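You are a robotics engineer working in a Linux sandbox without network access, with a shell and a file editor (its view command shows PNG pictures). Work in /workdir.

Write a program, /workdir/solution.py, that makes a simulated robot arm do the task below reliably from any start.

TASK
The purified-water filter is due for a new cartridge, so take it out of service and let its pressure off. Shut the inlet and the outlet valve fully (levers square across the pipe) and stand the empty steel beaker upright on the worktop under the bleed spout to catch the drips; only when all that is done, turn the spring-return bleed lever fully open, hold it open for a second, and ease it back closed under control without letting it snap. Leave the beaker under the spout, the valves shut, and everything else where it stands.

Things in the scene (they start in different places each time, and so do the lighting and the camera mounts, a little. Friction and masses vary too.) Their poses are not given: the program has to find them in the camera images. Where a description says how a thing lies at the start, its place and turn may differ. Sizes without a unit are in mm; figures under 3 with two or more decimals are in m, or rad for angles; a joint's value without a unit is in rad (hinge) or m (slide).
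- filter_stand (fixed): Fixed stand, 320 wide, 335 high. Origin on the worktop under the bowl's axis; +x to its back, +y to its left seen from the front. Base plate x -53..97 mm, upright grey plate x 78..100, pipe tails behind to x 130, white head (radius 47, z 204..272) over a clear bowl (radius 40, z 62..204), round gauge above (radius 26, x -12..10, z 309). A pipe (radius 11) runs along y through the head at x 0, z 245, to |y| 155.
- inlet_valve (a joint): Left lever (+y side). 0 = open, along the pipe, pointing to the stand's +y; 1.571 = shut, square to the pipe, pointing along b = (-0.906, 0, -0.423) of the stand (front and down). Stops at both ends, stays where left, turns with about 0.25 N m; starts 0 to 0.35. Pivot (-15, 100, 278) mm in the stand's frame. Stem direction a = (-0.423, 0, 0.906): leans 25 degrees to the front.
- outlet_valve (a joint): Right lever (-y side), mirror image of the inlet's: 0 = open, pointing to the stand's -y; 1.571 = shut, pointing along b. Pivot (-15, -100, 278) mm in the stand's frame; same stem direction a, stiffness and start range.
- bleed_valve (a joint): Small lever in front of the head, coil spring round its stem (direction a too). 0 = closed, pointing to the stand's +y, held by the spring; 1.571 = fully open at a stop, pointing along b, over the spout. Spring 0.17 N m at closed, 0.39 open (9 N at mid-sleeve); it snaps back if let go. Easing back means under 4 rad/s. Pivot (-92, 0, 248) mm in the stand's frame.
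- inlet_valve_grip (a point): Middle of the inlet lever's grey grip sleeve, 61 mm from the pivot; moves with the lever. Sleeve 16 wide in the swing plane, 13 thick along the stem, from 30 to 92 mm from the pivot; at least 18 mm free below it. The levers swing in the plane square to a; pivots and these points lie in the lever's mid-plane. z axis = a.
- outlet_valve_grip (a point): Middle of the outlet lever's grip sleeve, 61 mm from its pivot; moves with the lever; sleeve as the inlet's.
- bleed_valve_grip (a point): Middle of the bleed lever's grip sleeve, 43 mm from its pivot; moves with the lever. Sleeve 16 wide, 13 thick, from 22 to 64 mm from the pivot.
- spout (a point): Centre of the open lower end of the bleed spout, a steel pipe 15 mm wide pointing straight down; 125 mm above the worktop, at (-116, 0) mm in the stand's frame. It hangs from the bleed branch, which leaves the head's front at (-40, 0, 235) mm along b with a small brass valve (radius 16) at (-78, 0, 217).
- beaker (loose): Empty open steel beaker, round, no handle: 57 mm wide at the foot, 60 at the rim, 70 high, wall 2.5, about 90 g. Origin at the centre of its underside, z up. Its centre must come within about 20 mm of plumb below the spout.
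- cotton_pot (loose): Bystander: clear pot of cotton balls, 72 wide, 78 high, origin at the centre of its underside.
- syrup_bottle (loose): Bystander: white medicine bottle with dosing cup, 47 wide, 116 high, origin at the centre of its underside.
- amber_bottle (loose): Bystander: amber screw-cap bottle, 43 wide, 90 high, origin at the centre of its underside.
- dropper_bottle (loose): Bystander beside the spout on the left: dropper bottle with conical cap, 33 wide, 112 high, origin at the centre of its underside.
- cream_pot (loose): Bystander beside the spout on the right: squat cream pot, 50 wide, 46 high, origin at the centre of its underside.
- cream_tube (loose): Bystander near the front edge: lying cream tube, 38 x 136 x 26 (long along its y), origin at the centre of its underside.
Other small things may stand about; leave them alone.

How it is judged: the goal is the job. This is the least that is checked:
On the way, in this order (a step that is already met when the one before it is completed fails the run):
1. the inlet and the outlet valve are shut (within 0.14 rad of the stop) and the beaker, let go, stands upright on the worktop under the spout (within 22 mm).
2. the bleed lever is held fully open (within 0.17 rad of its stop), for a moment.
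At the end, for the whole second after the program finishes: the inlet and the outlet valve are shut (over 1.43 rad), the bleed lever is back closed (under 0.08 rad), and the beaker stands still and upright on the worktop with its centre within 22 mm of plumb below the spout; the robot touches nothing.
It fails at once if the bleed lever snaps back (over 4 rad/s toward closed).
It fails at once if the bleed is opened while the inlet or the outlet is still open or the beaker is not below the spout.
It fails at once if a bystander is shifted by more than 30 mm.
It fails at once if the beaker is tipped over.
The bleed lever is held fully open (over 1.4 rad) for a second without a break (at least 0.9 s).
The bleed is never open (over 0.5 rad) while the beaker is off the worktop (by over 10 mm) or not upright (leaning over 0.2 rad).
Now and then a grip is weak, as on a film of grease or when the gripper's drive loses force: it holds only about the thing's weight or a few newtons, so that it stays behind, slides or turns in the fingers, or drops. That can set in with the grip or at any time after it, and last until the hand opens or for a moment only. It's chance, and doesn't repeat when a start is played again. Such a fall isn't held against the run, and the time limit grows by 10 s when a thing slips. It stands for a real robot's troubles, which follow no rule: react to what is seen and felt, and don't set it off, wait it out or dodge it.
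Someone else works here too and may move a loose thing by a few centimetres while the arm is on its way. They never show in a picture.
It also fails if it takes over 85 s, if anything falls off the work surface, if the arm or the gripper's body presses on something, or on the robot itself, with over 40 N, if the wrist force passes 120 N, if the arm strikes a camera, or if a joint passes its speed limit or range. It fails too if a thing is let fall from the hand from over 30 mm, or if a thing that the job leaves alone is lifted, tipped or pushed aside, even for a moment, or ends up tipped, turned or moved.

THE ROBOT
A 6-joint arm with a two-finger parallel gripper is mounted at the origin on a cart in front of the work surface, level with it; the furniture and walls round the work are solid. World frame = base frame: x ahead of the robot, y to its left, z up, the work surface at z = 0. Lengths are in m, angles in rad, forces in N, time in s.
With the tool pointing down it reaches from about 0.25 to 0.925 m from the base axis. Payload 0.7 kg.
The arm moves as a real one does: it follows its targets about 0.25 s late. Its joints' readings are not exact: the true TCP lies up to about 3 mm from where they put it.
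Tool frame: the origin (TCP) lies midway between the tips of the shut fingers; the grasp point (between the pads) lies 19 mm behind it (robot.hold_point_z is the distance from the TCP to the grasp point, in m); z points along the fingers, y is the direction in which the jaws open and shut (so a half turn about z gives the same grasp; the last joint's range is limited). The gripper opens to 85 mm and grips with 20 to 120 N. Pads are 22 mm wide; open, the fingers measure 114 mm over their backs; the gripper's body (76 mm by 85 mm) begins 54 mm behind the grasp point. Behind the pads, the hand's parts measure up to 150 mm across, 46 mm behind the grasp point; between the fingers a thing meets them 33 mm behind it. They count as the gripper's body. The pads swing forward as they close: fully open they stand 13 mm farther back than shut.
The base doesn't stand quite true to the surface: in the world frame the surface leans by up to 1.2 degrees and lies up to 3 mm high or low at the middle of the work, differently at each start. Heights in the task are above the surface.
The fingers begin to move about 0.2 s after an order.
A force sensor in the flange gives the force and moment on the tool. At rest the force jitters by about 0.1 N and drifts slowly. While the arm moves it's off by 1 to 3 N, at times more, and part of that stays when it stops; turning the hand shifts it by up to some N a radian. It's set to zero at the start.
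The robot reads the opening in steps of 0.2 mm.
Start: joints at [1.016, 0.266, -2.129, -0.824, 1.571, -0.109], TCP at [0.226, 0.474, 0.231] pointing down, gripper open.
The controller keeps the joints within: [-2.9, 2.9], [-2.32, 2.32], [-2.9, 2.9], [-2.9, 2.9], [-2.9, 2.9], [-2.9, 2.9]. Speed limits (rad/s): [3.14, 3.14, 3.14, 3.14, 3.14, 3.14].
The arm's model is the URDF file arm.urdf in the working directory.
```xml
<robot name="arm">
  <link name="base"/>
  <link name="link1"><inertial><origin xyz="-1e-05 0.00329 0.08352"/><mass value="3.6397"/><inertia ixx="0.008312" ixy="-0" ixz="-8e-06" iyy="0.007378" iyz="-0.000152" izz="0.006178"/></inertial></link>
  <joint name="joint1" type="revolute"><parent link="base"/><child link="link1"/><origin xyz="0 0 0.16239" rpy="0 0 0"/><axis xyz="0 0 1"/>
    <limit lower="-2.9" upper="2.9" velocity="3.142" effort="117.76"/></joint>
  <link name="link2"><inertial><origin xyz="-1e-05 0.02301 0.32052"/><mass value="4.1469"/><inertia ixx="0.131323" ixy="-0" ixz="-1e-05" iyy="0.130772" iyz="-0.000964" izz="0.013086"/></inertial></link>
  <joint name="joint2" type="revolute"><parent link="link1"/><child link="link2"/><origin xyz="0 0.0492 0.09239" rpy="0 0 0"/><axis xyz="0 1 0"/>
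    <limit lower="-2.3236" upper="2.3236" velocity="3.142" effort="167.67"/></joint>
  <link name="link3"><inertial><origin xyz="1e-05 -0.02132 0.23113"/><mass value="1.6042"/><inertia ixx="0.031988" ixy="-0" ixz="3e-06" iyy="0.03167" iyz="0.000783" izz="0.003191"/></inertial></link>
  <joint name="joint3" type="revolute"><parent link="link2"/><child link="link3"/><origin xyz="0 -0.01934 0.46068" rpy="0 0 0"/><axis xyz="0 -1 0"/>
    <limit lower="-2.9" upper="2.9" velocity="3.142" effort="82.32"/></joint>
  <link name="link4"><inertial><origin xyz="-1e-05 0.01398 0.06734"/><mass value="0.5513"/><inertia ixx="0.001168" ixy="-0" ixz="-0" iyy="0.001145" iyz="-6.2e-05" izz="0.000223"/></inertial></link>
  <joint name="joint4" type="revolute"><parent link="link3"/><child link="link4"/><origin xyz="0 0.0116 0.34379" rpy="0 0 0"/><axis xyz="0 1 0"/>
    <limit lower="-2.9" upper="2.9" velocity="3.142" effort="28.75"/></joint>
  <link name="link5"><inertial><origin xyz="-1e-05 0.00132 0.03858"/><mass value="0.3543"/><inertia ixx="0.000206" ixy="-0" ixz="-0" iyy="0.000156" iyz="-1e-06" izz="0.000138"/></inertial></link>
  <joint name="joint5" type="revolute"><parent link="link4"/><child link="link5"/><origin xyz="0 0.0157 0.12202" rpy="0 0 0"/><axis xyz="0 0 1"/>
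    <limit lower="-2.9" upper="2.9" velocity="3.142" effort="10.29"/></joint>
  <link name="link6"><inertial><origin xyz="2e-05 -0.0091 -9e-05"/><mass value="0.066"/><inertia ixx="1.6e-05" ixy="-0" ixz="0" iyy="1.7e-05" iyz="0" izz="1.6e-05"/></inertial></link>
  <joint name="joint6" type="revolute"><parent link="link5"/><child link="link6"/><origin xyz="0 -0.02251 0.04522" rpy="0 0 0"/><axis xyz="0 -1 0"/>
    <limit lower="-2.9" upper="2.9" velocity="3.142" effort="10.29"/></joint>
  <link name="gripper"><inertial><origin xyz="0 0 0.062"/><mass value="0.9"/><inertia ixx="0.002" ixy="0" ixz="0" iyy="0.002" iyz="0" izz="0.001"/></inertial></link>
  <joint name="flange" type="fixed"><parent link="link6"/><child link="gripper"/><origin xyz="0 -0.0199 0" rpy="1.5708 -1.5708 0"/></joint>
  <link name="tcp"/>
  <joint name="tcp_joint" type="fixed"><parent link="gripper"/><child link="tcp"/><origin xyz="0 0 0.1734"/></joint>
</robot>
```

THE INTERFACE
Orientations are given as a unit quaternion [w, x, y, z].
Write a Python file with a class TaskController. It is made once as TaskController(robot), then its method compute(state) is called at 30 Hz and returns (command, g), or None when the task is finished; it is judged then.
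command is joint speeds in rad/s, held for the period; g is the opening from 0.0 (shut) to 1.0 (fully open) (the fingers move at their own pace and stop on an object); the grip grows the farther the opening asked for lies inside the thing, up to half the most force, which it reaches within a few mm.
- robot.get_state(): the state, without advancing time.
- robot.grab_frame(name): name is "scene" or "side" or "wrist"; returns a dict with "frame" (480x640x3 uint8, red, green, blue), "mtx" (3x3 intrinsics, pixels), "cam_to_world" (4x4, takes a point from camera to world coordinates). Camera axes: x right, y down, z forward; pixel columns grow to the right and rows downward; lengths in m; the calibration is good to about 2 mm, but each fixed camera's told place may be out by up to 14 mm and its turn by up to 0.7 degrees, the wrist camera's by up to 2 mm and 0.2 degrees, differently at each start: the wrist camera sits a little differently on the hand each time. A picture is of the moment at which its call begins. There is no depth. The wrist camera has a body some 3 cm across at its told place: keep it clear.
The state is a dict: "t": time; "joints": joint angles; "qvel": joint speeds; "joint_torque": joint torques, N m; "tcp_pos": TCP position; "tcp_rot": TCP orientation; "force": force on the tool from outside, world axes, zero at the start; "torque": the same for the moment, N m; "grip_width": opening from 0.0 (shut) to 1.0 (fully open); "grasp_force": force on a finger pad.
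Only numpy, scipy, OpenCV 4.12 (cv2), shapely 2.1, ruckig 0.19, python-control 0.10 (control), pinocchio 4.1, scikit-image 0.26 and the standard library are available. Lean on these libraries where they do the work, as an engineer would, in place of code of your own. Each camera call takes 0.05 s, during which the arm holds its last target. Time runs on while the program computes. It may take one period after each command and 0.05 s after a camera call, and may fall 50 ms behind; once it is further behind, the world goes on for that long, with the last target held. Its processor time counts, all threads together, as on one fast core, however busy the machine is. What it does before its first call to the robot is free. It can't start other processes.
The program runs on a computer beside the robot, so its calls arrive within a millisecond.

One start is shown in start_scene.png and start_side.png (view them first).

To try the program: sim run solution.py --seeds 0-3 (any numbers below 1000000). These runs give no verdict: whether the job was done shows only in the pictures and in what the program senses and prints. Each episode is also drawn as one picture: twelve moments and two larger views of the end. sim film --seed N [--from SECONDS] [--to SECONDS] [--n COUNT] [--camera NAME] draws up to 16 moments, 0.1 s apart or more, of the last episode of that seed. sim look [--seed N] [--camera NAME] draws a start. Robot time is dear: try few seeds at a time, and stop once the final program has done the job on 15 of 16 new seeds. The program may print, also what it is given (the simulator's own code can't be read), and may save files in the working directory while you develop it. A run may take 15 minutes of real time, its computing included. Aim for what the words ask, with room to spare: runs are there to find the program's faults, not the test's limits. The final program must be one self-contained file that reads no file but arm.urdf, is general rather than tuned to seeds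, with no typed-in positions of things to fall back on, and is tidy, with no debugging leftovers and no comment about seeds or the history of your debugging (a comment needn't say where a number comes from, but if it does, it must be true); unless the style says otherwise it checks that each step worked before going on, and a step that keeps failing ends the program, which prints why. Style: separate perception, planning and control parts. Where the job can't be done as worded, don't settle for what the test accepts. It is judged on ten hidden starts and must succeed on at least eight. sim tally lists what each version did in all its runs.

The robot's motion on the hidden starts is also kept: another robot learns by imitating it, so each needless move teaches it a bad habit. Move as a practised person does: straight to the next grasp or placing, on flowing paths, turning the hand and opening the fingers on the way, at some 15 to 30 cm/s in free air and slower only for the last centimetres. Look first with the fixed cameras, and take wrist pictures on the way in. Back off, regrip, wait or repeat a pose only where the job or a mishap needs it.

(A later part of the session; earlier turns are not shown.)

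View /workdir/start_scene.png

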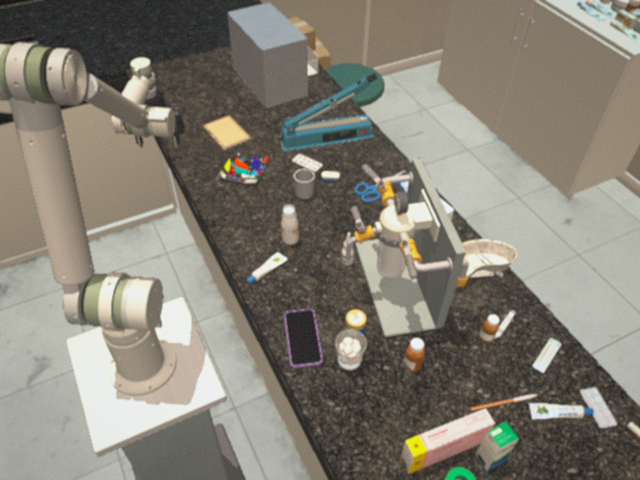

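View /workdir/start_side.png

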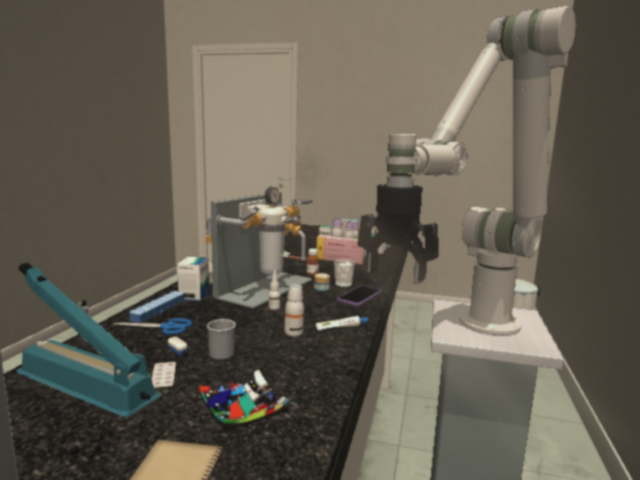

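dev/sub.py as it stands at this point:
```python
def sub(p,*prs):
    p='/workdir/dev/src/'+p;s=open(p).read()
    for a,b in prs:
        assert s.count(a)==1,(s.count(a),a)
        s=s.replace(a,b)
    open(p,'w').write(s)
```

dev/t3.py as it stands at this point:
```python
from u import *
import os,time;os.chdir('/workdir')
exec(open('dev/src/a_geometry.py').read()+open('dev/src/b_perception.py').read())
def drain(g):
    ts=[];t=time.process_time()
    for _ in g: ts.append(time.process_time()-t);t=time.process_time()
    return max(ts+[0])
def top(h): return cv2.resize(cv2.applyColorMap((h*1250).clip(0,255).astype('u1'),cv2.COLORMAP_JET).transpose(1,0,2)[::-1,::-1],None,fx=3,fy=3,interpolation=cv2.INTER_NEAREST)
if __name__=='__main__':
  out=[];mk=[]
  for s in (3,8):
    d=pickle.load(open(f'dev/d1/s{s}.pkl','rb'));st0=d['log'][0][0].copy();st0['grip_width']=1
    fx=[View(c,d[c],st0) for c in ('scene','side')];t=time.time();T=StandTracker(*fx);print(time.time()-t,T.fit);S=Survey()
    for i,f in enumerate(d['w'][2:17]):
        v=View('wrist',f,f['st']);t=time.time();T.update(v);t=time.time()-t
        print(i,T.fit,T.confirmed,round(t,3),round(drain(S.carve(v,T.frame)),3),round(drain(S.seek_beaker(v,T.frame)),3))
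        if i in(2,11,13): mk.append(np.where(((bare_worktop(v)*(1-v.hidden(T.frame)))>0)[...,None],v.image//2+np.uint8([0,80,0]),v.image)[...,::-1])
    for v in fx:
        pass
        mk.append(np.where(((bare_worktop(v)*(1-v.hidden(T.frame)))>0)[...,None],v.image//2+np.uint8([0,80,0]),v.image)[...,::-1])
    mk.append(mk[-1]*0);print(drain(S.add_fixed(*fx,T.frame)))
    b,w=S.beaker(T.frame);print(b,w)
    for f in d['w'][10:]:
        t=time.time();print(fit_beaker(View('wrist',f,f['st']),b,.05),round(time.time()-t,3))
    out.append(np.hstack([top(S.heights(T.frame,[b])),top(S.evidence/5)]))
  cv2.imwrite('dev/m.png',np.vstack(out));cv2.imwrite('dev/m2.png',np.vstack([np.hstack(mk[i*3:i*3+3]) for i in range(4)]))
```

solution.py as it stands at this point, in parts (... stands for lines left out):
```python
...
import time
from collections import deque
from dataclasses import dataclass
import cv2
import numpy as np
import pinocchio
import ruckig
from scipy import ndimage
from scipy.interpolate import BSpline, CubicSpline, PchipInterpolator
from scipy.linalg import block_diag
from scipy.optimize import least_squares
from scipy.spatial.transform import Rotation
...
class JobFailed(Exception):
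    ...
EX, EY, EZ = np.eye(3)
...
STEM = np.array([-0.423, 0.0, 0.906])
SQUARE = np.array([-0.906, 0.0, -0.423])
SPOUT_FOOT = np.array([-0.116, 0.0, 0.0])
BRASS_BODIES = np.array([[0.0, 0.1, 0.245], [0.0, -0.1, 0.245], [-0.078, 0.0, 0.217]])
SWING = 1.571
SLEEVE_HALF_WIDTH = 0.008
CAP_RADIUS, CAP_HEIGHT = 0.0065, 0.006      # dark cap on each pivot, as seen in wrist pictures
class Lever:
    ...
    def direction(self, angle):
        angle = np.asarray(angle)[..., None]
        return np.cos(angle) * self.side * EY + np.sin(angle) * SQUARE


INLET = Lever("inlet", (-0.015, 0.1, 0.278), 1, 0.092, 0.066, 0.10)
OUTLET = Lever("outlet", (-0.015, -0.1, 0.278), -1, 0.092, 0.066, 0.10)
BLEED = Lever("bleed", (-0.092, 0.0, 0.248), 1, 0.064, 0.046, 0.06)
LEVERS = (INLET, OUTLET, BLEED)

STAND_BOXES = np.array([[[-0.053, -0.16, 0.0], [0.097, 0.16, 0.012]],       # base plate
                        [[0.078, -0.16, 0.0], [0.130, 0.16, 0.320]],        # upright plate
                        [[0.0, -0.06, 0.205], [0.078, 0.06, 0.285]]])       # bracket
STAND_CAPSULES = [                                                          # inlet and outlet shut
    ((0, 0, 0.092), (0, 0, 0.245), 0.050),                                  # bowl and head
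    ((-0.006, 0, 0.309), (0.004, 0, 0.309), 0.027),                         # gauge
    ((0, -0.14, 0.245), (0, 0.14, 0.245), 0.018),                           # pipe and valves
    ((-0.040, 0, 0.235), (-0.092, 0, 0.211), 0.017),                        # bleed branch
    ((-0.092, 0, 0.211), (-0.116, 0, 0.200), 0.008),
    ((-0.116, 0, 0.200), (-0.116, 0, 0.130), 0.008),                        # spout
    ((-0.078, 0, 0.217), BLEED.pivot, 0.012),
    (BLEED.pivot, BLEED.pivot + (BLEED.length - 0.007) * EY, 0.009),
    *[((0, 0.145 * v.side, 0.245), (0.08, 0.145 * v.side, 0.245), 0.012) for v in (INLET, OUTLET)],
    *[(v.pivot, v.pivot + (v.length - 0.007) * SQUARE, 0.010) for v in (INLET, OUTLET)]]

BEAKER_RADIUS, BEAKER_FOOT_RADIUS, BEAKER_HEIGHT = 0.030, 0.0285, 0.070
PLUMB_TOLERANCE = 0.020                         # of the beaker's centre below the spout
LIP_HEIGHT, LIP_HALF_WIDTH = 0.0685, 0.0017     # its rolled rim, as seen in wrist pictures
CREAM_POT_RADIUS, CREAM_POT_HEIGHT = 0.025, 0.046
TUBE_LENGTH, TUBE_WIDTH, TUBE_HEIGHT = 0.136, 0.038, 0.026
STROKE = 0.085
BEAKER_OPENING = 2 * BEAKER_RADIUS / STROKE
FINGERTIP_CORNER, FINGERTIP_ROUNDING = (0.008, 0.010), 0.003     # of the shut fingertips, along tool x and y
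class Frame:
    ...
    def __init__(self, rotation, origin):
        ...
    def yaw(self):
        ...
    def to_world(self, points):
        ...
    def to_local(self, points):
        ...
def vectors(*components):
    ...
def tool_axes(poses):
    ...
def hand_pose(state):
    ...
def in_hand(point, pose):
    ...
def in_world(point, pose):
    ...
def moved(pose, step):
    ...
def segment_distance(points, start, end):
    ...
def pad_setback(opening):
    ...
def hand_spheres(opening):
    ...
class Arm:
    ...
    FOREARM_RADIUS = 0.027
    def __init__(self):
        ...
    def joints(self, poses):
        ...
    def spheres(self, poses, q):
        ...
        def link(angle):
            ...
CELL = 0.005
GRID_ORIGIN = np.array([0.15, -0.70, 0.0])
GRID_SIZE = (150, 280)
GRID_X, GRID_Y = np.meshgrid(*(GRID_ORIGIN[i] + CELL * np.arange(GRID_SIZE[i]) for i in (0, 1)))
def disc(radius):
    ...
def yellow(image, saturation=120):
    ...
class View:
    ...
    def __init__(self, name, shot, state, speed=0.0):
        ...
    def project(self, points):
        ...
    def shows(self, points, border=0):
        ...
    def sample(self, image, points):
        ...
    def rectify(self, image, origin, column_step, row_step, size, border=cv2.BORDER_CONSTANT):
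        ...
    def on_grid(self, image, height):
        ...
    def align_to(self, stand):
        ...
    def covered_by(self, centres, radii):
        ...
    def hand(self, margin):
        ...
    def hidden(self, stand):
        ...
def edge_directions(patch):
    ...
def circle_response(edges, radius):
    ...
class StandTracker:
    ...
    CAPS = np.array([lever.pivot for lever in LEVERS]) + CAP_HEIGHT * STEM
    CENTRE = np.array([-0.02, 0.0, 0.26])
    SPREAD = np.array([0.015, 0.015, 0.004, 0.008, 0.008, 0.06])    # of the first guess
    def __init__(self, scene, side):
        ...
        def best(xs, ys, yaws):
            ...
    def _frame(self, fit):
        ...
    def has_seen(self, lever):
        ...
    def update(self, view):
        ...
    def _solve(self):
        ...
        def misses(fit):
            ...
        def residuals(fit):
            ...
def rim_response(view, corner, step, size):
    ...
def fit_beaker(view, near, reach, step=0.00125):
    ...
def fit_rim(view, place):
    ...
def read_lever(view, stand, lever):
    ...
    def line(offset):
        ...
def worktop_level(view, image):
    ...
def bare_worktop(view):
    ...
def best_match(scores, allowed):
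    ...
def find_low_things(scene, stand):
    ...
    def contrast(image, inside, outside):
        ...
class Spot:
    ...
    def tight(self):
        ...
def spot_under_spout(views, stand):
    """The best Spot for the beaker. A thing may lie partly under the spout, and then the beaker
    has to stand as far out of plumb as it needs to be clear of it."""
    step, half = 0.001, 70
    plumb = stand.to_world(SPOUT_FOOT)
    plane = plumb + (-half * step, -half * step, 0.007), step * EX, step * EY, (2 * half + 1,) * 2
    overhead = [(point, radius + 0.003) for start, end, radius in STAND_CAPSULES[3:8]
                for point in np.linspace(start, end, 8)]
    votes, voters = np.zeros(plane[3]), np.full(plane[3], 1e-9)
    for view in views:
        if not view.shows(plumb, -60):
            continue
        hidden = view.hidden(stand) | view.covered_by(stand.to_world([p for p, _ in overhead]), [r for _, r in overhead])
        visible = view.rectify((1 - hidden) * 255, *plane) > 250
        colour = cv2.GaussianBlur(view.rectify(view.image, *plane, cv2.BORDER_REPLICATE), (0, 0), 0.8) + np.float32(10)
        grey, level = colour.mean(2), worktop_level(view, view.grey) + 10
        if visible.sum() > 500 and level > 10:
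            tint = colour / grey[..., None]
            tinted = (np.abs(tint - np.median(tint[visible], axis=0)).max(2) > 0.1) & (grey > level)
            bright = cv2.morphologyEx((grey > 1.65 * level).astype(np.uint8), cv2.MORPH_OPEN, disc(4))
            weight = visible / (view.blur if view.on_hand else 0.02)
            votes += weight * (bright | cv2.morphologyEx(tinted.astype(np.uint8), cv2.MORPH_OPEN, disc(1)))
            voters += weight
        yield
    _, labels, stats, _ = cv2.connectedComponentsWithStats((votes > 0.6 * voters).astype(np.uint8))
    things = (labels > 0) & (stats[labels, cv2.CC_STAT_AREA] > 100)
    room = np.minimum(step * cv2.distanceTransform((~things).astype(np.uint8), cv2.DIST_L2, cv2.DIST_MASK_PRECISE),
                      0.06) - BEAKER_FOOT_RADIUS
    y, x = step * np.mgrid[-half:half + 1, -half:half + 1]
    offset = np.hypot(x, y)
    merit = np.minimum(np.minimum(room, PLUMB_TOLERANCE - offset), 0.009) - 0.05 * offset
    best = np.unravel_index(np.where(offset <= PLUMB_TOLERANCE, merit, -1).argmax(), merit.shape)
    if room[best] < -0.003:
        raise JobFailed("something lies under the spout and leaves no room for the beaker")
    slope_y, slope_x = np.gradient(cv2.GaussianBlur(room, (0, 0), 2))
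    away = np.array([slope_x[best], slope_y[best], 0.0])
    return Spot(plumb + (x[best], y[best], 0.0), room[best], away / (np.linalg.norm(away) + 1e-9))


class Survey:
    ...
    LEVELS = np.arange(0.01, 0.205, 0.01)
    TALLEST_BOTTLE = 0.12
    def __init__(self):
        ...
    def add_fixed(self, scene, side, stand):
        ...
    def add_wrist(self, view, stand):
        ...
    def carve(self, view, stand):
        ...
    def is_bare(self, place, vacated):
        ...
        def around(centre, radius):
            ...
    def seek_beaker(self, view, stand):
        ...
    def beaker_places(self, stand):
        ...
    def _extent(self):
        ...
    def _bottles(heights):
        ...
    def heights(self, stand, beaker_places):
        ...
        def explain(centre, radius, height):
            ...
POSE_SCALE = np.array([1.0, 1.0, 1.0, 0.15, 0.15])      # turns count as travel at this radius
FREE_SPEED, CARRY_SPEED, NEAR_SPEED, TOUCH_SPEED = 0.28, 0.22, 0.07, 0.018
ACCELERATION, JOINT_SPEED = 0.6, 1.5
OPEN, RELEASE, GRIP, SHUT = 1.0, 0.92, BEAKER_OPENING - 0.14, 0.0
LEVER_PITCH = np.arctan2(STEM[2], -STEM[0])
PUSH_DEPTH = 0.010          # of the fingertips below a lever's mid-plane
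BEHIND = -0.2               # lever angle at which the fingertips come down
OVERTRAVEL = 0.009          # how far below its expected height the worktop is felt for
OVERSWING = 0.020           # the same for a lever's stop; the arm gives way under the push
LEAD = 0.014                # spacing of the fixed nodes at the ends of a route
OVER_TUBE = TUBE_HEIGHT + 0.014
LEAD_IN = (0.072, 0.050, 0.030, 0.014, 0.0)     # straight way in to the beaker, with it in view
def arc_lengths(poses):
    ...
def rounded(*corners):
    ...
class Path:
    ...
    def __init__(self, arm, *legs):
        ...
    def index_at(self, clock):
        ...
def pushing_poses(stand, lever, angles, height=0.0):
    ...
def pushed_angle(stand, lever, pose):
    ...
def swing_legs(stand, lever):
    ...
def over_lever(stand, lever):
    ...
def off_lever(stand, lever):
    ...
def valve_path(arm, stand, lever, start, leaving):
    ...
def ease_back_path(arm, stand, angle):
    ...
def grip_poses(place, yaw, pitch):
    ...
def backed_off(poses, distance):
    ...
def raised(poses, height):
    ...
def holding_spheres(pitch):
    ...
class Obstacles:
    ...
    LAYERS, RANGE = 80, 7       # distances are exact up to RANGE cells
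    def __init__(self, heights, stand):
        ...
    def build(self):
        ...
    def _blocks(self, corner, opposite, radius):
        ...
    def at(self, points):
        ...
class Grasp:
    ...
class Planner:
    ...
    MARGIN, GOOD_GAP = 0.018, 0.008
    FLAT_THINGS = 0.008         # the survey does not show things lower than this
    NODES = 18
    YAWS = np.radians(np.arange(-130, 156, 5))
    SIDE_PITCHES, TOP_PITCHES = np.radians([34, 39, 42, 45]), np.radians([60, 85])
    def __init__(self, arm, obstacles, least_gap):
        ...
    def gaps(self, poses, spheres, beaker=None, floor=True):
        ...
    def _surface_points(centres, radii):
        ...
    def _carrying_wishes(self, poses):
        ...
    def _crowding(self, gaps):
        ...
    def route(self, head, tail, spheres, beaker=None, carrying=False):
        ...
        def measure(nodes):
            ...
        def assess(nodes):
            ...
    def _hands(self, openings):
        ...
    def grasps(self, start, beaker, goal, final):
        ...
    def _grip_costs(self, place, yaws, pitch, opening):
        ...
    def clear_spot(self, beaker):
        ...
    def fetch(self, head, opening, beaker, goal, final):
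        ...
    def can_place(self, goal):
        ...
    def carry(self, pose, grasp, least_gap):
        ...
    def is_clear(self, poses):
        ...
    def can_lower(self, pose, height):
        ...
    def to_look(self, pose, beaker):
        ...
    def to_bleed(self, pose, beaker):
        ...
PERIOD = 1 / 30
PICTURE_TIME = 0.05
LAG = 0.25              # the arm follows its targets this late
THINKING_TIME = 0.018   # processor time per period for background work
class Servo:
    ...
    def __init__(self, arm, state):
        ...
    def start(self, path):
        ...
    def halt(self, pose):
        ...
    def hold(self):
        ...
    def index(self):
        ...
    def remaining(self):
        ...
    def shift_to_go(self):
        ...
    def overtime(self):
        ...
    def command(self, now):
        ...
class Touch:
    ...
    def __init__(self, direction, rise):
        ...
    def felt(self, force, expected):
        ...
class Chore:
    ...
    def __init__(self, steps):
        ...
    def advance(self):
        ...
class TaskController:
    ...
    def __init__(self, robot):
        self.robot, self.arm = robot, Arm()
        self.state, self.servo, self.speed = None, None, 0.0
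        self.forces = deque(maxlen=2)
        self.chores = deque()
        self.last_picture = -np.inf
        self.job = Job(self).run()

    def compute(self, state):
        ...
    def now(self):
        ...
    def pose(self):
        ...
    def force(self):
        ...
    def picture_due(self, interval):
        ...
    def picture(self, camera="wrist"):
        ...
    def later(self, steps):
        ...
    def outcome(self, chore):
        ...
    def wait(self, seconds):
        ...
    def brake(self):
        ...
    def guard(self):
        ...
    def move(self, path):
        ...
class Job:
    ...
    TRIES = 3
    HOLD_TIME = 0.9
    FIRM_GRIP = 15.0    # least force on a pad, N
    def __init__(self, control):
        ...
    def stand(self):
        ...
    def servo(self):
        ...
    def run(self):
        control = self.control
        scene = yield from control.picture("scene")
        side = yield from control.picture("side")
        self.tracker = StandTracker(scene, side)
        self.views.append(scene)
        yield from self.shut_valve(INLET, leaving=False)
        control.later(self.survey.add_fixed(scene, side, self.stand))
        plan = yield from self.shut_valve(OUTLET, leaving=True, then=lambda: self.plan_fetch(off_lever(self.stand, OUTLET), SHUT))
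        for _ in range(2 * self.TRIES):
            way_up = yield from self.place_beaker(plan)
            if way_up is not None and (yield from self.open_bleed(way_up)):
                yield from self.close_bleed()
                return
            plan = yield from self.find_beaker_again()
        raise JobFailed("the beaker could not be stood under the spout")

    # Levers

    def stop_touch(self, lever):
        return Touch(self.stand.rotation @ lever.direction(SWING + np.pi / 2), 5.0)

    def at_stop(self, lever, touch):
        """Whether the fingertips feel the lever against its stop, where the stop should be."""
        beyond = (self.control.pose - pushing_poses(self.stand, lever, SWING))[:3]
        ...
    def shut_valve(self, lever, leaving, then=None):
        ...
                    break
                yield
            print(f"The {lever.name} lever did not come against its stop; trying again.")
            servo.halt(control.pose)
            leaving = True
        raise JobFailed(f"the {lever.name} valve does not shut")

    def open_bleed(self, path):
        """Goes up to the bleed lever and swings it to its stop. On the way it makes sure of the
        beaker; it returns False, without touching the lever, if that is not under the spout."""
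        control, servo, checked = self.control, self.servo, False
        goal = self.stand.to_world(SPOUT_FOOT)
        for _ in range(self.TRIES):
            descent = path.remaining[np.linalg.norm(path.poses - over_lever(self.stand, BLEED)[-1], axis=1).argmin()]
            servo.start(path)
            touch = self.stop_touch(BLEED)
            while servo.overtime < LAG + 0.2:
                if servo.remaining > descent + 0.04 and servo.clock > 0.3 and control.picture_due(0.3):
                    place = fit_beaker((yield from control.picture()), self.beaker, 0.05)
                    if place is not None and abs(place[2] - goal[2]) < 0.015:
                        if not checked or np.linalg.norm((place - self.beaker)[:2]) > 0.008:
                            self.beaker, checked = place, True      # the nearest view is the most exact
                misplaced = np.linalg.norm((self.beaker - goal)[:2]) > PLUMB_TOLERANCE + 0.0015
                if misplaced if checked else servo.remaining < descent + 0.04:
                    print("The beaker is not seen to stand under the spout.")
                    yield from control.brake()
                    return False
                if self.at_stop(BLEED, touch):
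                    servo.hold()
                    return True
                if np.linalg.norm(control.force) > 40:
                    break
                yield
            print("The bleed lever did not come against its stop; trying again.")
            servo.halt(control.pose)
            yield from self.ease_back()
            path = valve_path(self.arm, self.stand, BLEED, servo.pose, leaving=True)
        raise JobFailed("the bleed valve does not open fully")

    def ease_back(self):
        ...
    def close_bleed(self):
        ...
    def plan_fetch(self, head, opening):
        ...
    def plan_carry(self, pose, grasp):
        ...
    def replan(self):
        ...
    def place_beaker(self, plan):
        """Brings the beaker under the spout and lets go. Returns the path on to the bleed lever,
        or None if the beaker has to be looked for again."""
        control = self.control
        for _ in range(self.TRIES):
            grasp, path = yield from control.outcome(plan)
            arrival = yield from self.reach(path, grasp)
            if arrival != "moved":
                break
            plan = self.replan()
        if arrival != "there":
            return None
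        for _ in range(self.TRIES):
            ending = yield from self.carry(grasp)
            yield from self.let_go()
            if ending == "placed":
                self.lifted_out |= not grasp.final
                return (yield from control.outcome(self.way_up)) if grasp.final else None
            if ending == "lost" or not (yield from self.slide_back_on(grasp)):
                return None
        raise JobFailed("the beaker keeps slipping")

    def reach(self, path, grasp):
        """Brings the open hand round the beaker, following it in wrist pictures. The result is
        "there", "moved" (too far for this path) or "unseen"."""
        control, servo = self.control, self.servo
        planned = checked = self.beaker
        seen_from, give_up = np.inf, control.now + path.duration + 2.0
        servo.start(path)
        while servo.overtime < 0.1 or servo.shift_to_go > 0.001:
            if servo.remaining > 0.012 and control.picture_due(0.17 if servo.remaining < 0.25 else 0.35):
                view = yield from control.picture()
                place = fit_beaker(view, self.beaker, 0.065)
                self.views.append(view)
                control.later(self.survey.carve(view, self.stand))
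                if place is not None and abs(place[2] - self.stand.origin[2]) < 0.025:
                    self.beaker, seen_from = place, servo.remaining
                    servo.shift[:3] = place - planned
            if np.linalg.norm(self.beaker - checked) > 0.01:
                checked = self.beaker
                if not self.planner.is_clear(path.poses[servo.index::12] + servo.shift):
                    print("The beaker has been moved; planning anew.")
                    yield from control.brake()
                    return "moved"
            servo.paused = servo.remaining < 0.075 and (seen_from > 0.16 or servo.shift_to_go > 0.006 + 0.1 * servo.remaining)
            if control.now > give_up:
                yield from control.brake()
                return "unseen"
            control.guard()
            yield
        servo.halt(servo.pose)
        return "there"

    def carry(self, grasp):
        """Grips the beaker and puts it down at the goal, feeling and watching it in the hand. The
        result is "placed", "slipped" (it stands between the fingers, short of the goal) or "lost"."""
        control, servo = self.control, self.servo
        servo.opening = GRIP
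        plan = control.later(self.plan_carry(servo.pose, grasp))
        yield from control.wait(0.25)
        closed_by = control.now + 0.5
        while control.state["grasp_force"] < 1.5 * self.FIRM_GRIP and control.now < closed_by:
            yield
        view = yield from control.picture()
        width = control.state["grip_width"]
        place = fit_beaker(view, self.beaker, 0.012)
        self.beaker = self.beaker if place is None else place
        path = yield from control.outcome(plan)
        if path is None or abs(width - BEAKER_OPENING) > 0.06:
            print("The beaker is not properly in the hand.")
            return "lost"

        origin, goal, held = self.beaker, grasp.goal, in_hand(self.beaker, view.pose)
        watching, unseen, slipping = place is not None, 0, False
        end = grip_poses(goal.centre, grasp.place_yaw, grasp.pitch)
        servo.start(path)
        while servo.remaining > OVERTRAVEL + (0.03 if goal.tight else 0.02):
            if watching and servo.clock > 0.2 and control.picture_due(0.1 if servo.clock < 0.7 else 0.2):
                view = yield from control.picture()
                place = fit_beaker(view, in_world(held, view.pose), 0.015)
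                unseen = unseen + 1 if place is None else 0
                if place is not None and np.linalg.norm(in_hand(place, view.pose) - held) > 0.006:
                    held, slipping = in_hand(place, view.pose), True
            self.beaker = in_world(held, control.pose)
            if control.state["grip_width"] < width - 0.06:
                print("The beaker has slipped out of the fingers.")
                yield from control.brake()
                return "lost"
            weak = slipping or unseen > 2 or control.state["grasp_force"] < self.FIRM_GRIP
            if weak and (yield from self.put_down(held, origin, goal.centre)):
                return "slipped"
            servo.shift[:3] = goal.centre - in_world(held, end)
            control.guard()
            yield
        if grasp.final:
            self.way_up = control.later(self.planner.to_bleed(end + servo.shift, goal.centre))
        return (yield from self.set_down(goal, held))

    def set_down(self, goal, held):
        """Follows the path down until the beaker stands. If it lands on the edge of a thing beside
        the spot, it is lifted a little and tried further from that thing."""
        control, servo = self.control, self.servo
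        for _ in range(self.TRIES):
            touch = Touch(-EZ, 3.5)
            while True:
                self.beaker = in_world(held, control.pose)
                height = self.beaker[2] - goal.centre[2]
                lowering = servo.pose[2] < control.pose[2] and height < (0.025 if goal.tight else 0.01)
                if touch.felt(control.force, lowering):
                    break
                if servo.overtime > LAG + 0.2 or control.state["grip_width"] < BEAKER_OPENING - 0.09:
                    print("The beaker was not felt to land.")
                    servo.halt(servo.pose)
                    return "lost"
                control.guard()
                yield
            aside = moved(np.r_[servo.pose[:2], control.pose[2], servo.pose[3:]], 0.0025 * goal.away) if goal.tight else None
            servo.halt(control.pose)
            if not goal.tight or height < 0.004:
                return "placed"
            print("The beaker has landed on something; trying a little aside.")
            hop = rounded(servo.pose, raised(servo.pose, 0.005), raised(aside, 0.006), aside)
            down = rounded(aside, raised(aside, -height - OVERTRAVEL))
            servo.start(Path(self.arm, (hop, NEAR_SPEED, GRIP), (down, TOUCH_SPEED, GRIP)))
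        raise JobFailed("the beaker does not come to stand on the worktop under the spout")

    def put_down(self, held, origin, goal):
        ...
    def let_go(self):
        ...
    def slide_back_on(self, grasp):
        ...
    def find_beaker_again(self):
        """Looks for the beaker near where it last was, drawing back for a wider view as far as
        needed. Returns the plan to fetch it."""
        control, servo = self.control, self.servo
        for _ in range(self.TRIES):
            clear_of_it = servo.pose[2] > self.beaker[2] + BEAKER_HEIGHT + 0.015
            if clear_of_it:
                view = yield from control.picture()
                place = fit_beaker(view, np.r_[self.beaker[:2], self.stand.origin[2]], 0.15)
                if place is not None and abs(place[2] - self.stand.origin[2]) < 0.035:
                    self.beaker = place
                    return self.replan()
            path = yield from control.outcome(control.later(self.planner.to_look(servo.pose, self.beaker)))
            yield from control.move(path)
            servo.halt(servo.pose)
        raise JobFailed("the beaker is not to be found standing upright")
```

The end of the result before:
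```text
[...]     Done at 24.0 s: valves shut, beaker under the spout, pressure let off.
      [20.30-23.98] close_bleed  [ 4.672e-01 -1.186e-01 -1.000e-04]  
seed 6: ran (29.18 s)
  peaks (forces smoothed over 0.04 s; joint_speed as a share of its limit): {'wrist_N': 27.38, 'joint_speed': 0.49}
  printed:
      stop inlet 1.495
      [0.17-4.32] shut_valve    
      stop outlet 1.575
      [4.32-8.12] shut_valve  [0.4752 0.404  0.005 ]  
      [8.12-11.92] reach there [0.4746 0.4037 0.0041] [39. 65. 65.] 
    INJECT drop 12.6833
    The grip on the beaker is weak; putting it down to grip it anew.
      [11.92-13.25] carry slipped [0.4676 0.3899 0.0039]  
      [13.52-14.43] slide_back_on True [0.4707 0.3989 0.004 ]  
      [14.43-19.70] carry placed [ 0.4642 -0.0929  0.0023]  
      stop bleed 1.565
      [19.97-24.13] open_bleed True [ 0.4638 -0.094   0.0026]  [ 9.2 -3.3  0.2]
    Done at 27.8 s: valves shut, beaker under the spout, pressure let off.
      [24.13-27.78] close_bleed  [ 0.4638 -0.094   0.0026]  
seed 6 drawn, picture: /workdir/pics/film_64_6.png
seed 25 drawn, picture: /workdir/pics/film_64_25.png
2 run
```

```bash
cd /workdir/dev; python3 - <<'E'
from sub import sub
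sub('e_job.py',
('''        plan = yield from self.shut_valve(OUTLET, leaving=True, then=lambda: self.plan_fetch(off_lever(self.stand, OUTLET), SHUT))
        for _ in range(2 * self.TRIES):
            way_up = yield from self.place_beaker(plan)
            if way_up is not None and (yield from self.open_bleed(way_up)):
                yield from self.close_bleed()
                return
            plan = yield from self.find_beaker_again()
        raise JobFailed("the beaker could not be stood under the spout")
''','''        plan = yield from self.shut_valve(OUTLET, leaving=True,
                                          then=lambda: self.plan_fetch(off_lever(self.stand, OUTLET), SHUT))
        for _ in range(2 * self.TRIES):
            if plan is None or (yield from self.place_beaker(plan)):
                if (yield from self.open_bleed(checked=plan is None)):
                    yield from self.close_bleed()
                    return
            yield from self.find_beaker_again()
            if self.under_spout():
                plan, self.way_up = None, control.later(self.planner.to_bleed(self.servo.pose, self.beaker))
            else:
                plan = self.replan()
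        raise JobFailed("the beaker could not be stood under the spout")

    def under_spout(self):
        return np.linalg.norm((self.stand.to_local(self.beaker) - SPOUT_FOOT)[:2]) < PLUMB_TOLERANCE + 0.0015
'''),
('''    def open_bleed(self, path):''','''    def open_bleed(self, checked):'''),
('''        control, servo, checked = self.control, self.servo, False
        goal = self.stand.to_world(SPOUT_FOOT)
''','''        control, servo = self.control, self.servo
        path = yield from control.outcome(self.way_up)
'''),
('abs(place[2] - goal[2]) < 0.015','abs(place[2] - self.stand.origin[2]) < 0.015'),
('''                misplaced = np.linalg.norm((self.beaker - goal)[:2]) > PLUMB_TOLERANCE + 0.0015
                if misplaced if checked else servo.remaining < descent + 0.04:
''','''                if not self.under_spout() if checked else servo.remaining < descent + 0.04:
'''),
('''        """Brings the beaker under the spout and lets go. Returns the path on to the bleed lever,
        or None if the beaker has to be looked for again."""''','''        """Brings the beaker under the spout and lets go. Returns False if it has to be looked for again."""'''),
('''        if arrival != "there":
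            return None''','''        if arrival != "there":
            return False'''),
('''                return (yield from control.outcome(self.way_up)) if grasp.final else None
''','''                return grasp.final
'''),
('''(yield from self.slide_back_on(grasp)):
                return None''','''(yield from self.slide_back_on(grasp)):
                return False'''),
('''                if touch.felt(control.force, lowering):
                    break
                if servo.overtime > LAG + 0.2 or control.state["grip_width"] < BEAKER_OPENING - 0.09:
                    print("The beaker was not felt to land.")
''','''                if touch.felt(control.force, lowering) or servo.overtime > LAG:     # a weak grip just slides
                    break
                if control.state["grip_width"] < BEAKER_OPENING - 0.09:
                    print("The beaker has slipped out of the fingers.")
'''),
('''            aside = moved(np.r_[servo.pose[:2], control.pose[2], servo.pose[3:]], 0.0025 * goal.away) if goal.tight else None
            servo.halt(control.pose)
''','''            landed = np.r_[servo.pose[:2], control.pose[2], servo.pose[3:]]
            servo.halt(control.pose)
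'''),
('''            hop = rounded(''','''            aside = moved(landed, 0.0025 * goal.away)
            hop = rounded('''),
('''drawing back for a wider view as far as
        needed. Returns the plan to fetch it."""''','''drawing back for a wider view as far as needed."""'''),
('''                    return self.replan()
''','''                    return
'''),
)
E
cd ..; cat dev/src/[a-e]_*.py > solution.py; awk 'length>120{print FILENAME":"FNR": "$0}' dev/src/*.py; python3 -m pyflakes solution.py; python3 - <<'E'
import re,collections
s=open('/workdir/solution.py').read();c=collections.Counter(re.findall(r'[A-Za-z_]\w+',s))
names=set(re.findall(r'(?:def|class) (\w+)',s))|set(re.findall(r'\b[A-Z][A-Z_]{2,}\b',s))|set(re.findall(r'self\.(\w+)',s))|set(re.findall(r'import (\w+)',s))
print([n for n in names if c[n]<2])
E
grep -n "seed\|debug" solution.py; sed -n 150,165p dev/src/c_planning.py
```

```text
dev/src/b_perception.py:349:         hidden = view.hidden(stand) | view.covered_by(stand.to_world([p for p, _ in overhead]), [r for _, r in overhead])
dev/src/c_planning.py:370:         return any(np.isfinite(self._grip_costs(goal.centre, self.YAWS, pitch, RELEASE)).any() for pitch in self.SIDE_PITCHES)
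dev/src/c_planning.py:376:         poses, gap = yield from self.route([raised(pose, h) for h in (0.0, 0.009, 0.018)], [raised(end, h) for h in drop],
dev/src/c_planning.py:399:         usable = (self.gaps(looks, hand).min(1) > 1.5 * self.GOOD_GAP) & (np.linalg.norm(looks[:, :3] - pose[:3], axis=1) > 0.06)
dev/src/d_control.py:20:         self.blender, self.blend, self.blended = ruckig.Ruckig(5, PERIOD), ruckig.InputParameter(5), ruckig.OutputParameter(5)
dev/src/d_control.py:114:             self.speed = np.linalg.norm(np.subtract(state["tcp_pos"], self.state["tcp_pos"])) / max(state["t"] - self.now, PERIOD)
dev/src/e_job.py:158:                 plan = yield from planner.fetch(head, opening, self.beaker, planner.clear_spot(self.beaker), final=False)
dev/src/e_job.py:215:             servo.paused = servo.remaining < 0.075 and (seen_from > 0.16 or servo.shift_to_go > 0.006 + 0.1 * servo.remaining)
['WARP_INVERSE_MAP', 'MORPH_ELLIPSE', 'TCP', 'compute', 'numpy', 'TM_CCORR', 'TaskController']

    def __init__(self, heights, stand):
        self.heights, self.stand = heights, stand
        low = (heights < TUBE_HEIGHT + 0.01).astype(np.uint8)
        self.room = CELL * (cv2.distanceTransform(low, cv2.DIST_L2, 5) - cv2.distanceTransform(1 - low, cv2.DIST_L2, 5))
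        self.distance = np.empty((self.LAYERS, *heights.shape), np.float32)

    def build(self):
        heights = self.heights.astype(np.float32)
        below = deque(maxlen=self.RANGE)    # squared level distances in this layer and those under it
        for layer in range(self.LAYERS):
            free = (heights <= layer * CELL).astype(np.uint8)
            below.appendleft((cv2.distanceTransform(free, cv2.DIST_L2, 5).clip(0.5, self.RANGE + 0.5) - 0.5) ** 2)
            squares = np.minimum.reduce([square + down ** 2 for down, square in enumerate(below)])
            depth = np.minimum(cv2.distanceTransform(1 - free, cv2.DIST_L2, 5) * CELL, heights - layer * CELL)
            self.distance[layer] = np.sqrt(squares) * CELL - depth.clip(0)
```

```bash
cd /workdir/dev; python3 - <<'E'
from sub import sub
sub('b_perception.py',
('''    overhead = [(point, radius + 0.003) for start, end, radius in STAND_CAPSULES[3:8]
                for point in np.linspace(start, end, 8)]
''','''    overhead, radii = zip(*[(stand.to_world(point), radius + 0.003) for start, end, radius in BLEED_CAPSULES
                            for point in np.linspace(start, end, 8)])
'''),
('view.covered_by(stand.to_world([p for p, _ in overhead]), [r for _, r in overhead])','view.covered_by(overhead, radii)'))
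sub('a_geometry.py',
('''STAND_CAPSULES = [                                                          # inlet and outlet shut
    ((0, 0, 0.092), (0, 0, 0.245), 0.050),                                  # bowl and head
    ((-0.006, 0, 0.309), (0.004, 0, 0.309), 0.027),                         # gauge
    ((0, -0.14, 0.245), (0, 0.14, 0.245), 0.018),                           # pipe and valves
    ((-0.040, 0, 0.235), (-0.092, 0, 0.211), 0.017),                        # bleed branch
''','''BLEED_CAPSULES = [                                                          # (start, end, radius)
    ((-0.040, 0, 0.235), (-0.092, 0, 0.211), 0.017),                        # branch
'''),
('''    (BLEED.pivot, BLEED.pivot + (BLEED.length - 0.007) * EY, 0.009),
''','''    (BLEED.pivot, BLEED.pivot + (BLEED.length - 0.007) * EY, 0.009)]        # lever, closed
STAND_CAPSULES = BLEED_CAPSULES + [                                         # inlet and outlet shut
    ((0, 0, 0.092), (0, 0, 0.245), 0.050),                                  # bowl and head
    ((-0.006, 0, 0.309), (0.004, 0, 0.309), 0.027),                         # gauge
    ((0, -0.14, 0.245), (0, 0.14, 0.245), 0.018),                           # pipe and valves
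'''))
sub('c_planning.py',
('''RELEASE)).any() for pitch in self.SIDE_PITCHES)''','''RELEASE)).any()
                   for pitch in self.SIDE_PITCHES)'''),
('''        poses, gap = yield from self.route([raised(pose, h) for h in (0.0, 0.009, 0.018)], [raised(end, h) for h in drop],
                                           holding_spheres(grasp.pitch), carrying=True)
''','''        head, tail = [raised(pose, h) for h in (0.0, 0.009, 0.018)], [raised(end, h) for h in drop]
        poses, gap = yield from self.route(head, tail, holding_spheres(grasp.pitch), carrying=True)
'''),
('''        usable = (self.gaps(looks, hand).min(1) > 1.5 * self.GOOD_GAP) & (np.linalg.norm(looks[:, :3] - pose[:3], axis=1) > 0.06)
        for look in looks[usable][:3]:''','''        roomy = self.gaps(looks, hand).min(1) > 1.5 * self.GOOD_GAP
        for look in looks[roomy & (np.linalg.norm(looks[:, :3] - pose[:3], axis=1) > 0.06)][:3]:'''))
sub('d_control.py',
('''        self.blender, self.blend, self.blended = ruckig.Ruckig(5, PERIOD), ruckig.InputParameter(5), ruckig.OutputParameter(5)
''','''        self.blender = ruckig.Ruckig(5, PERIOD)
        self.blend, self.blended = ruckig.InputParameter(5), ruckig.OutputParameter(5)
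'''),
('''            self.speed = np.linalg.norm(np.subtract(state["tcp_pos"], self.state["tcp_pos"])) / max(state["t"] - self.now, PERIOD)
''','''            step = np.subtract(state["tcp_pos"], self.state["tcp_pos"])
            self.speed = np.linalg.norm(step) / max(state["t"] - self.now, PERIOD)
'''),
('''        self.last_picture = -np.inf
''','''        self.last_picture, self.deadline = -np.inf, 0.0
'''))
sub('e_job.py',
('''                plan = yield from planner.fetch(head, opening, self.beaker, planner.clear_spot(self.beaker), final=False)
''','''                halfway = planner.clear_spot(self.beaker)
                plan = yield from planner.fetch(head, opening, self.beaker, halfway, final=False)
'''),
('''            servo.paused = servo.remaining < 0.075 and (seen_from > 0.16 or servo.shift_to_go > 0.006 + 0.1 * servo.remaining)
''','''            sure = seen_from < 0.16 and servo.shift_to_go < 0.006 + 0.1 * servo.remaining
            servo.paused = servo.remaining < 0.075 and not sure
'''),
('''                if not self.under_spout() if checked else servo.remaining < descent + 0.04:
''','''                overdue = not checked and servo.remaining < descent + 0.04
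                if overdue or (checked and not self.under_spout()):
'''))
E
cd ..; cat dev/src/[a-e]_*.py > solution.py; awk 'length>120{print FNR": "$0}' solution.py; sim run solution.py --seeds 100-103
```

```text
seed 100: ran (9.5 s)
  peaks (forces smoothed over 0.04 s; joint_speed as a share of its limit): {'wrist_N': 32.82, 'joint_speed': 0.2}
  printed:
    Stopping at 8.2 s: there is no room to take the beaker and bring it under the spout.
seed 101: ran (25.03 s, 0.07 s of it while the program computed)
  peaks (forces smoothed over 0.04 s; joint_speed as a share of its limit): {'wrist_N': 28.78, 'joint_speed': 0.49}
  printed:
    Done at 23.7 s: valves shut, beaker under the spout, pressure let off.
seed 102: ran (35.9 s, 0.07 s of it while the program computed)
  peaks (forces smoothed over 0.04 s; joint_speed as a share of its limit): {'wrist_N': 25.95, 'joint_speed': 0.47}; upsets: ['beaker was moved 26 mm at 10.0 s']
  printed:
    The grip on the beaker is weak; putting it down to grip it anew.
    Done at 34.6 s: valves shut, beaker under the spout, pressure let off.
seed 103: ran (25.35 s)
  peaks (forces smoothed over 0.04 s; joint_speed as a share of its limit): {'wrist_N': 27.4, 'joint_speed': 0.5}; upsets: ['beaker was moved 18 mm at 9.5 s']
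  printed:
    Done at 24.1 s: valves shut, beaker under the spout, pressure let off.
seed 100 drawn, picture: /workdir/pics/film_68_100.png
seed 101 drawn, picture: /workdir/pics/film_68_101.png
seed 102 drawn, picture: /workdir/pics/film_68_102.png
seed 103 drawn, picture: /workdir/pics/film_68_103.png
4 run
```

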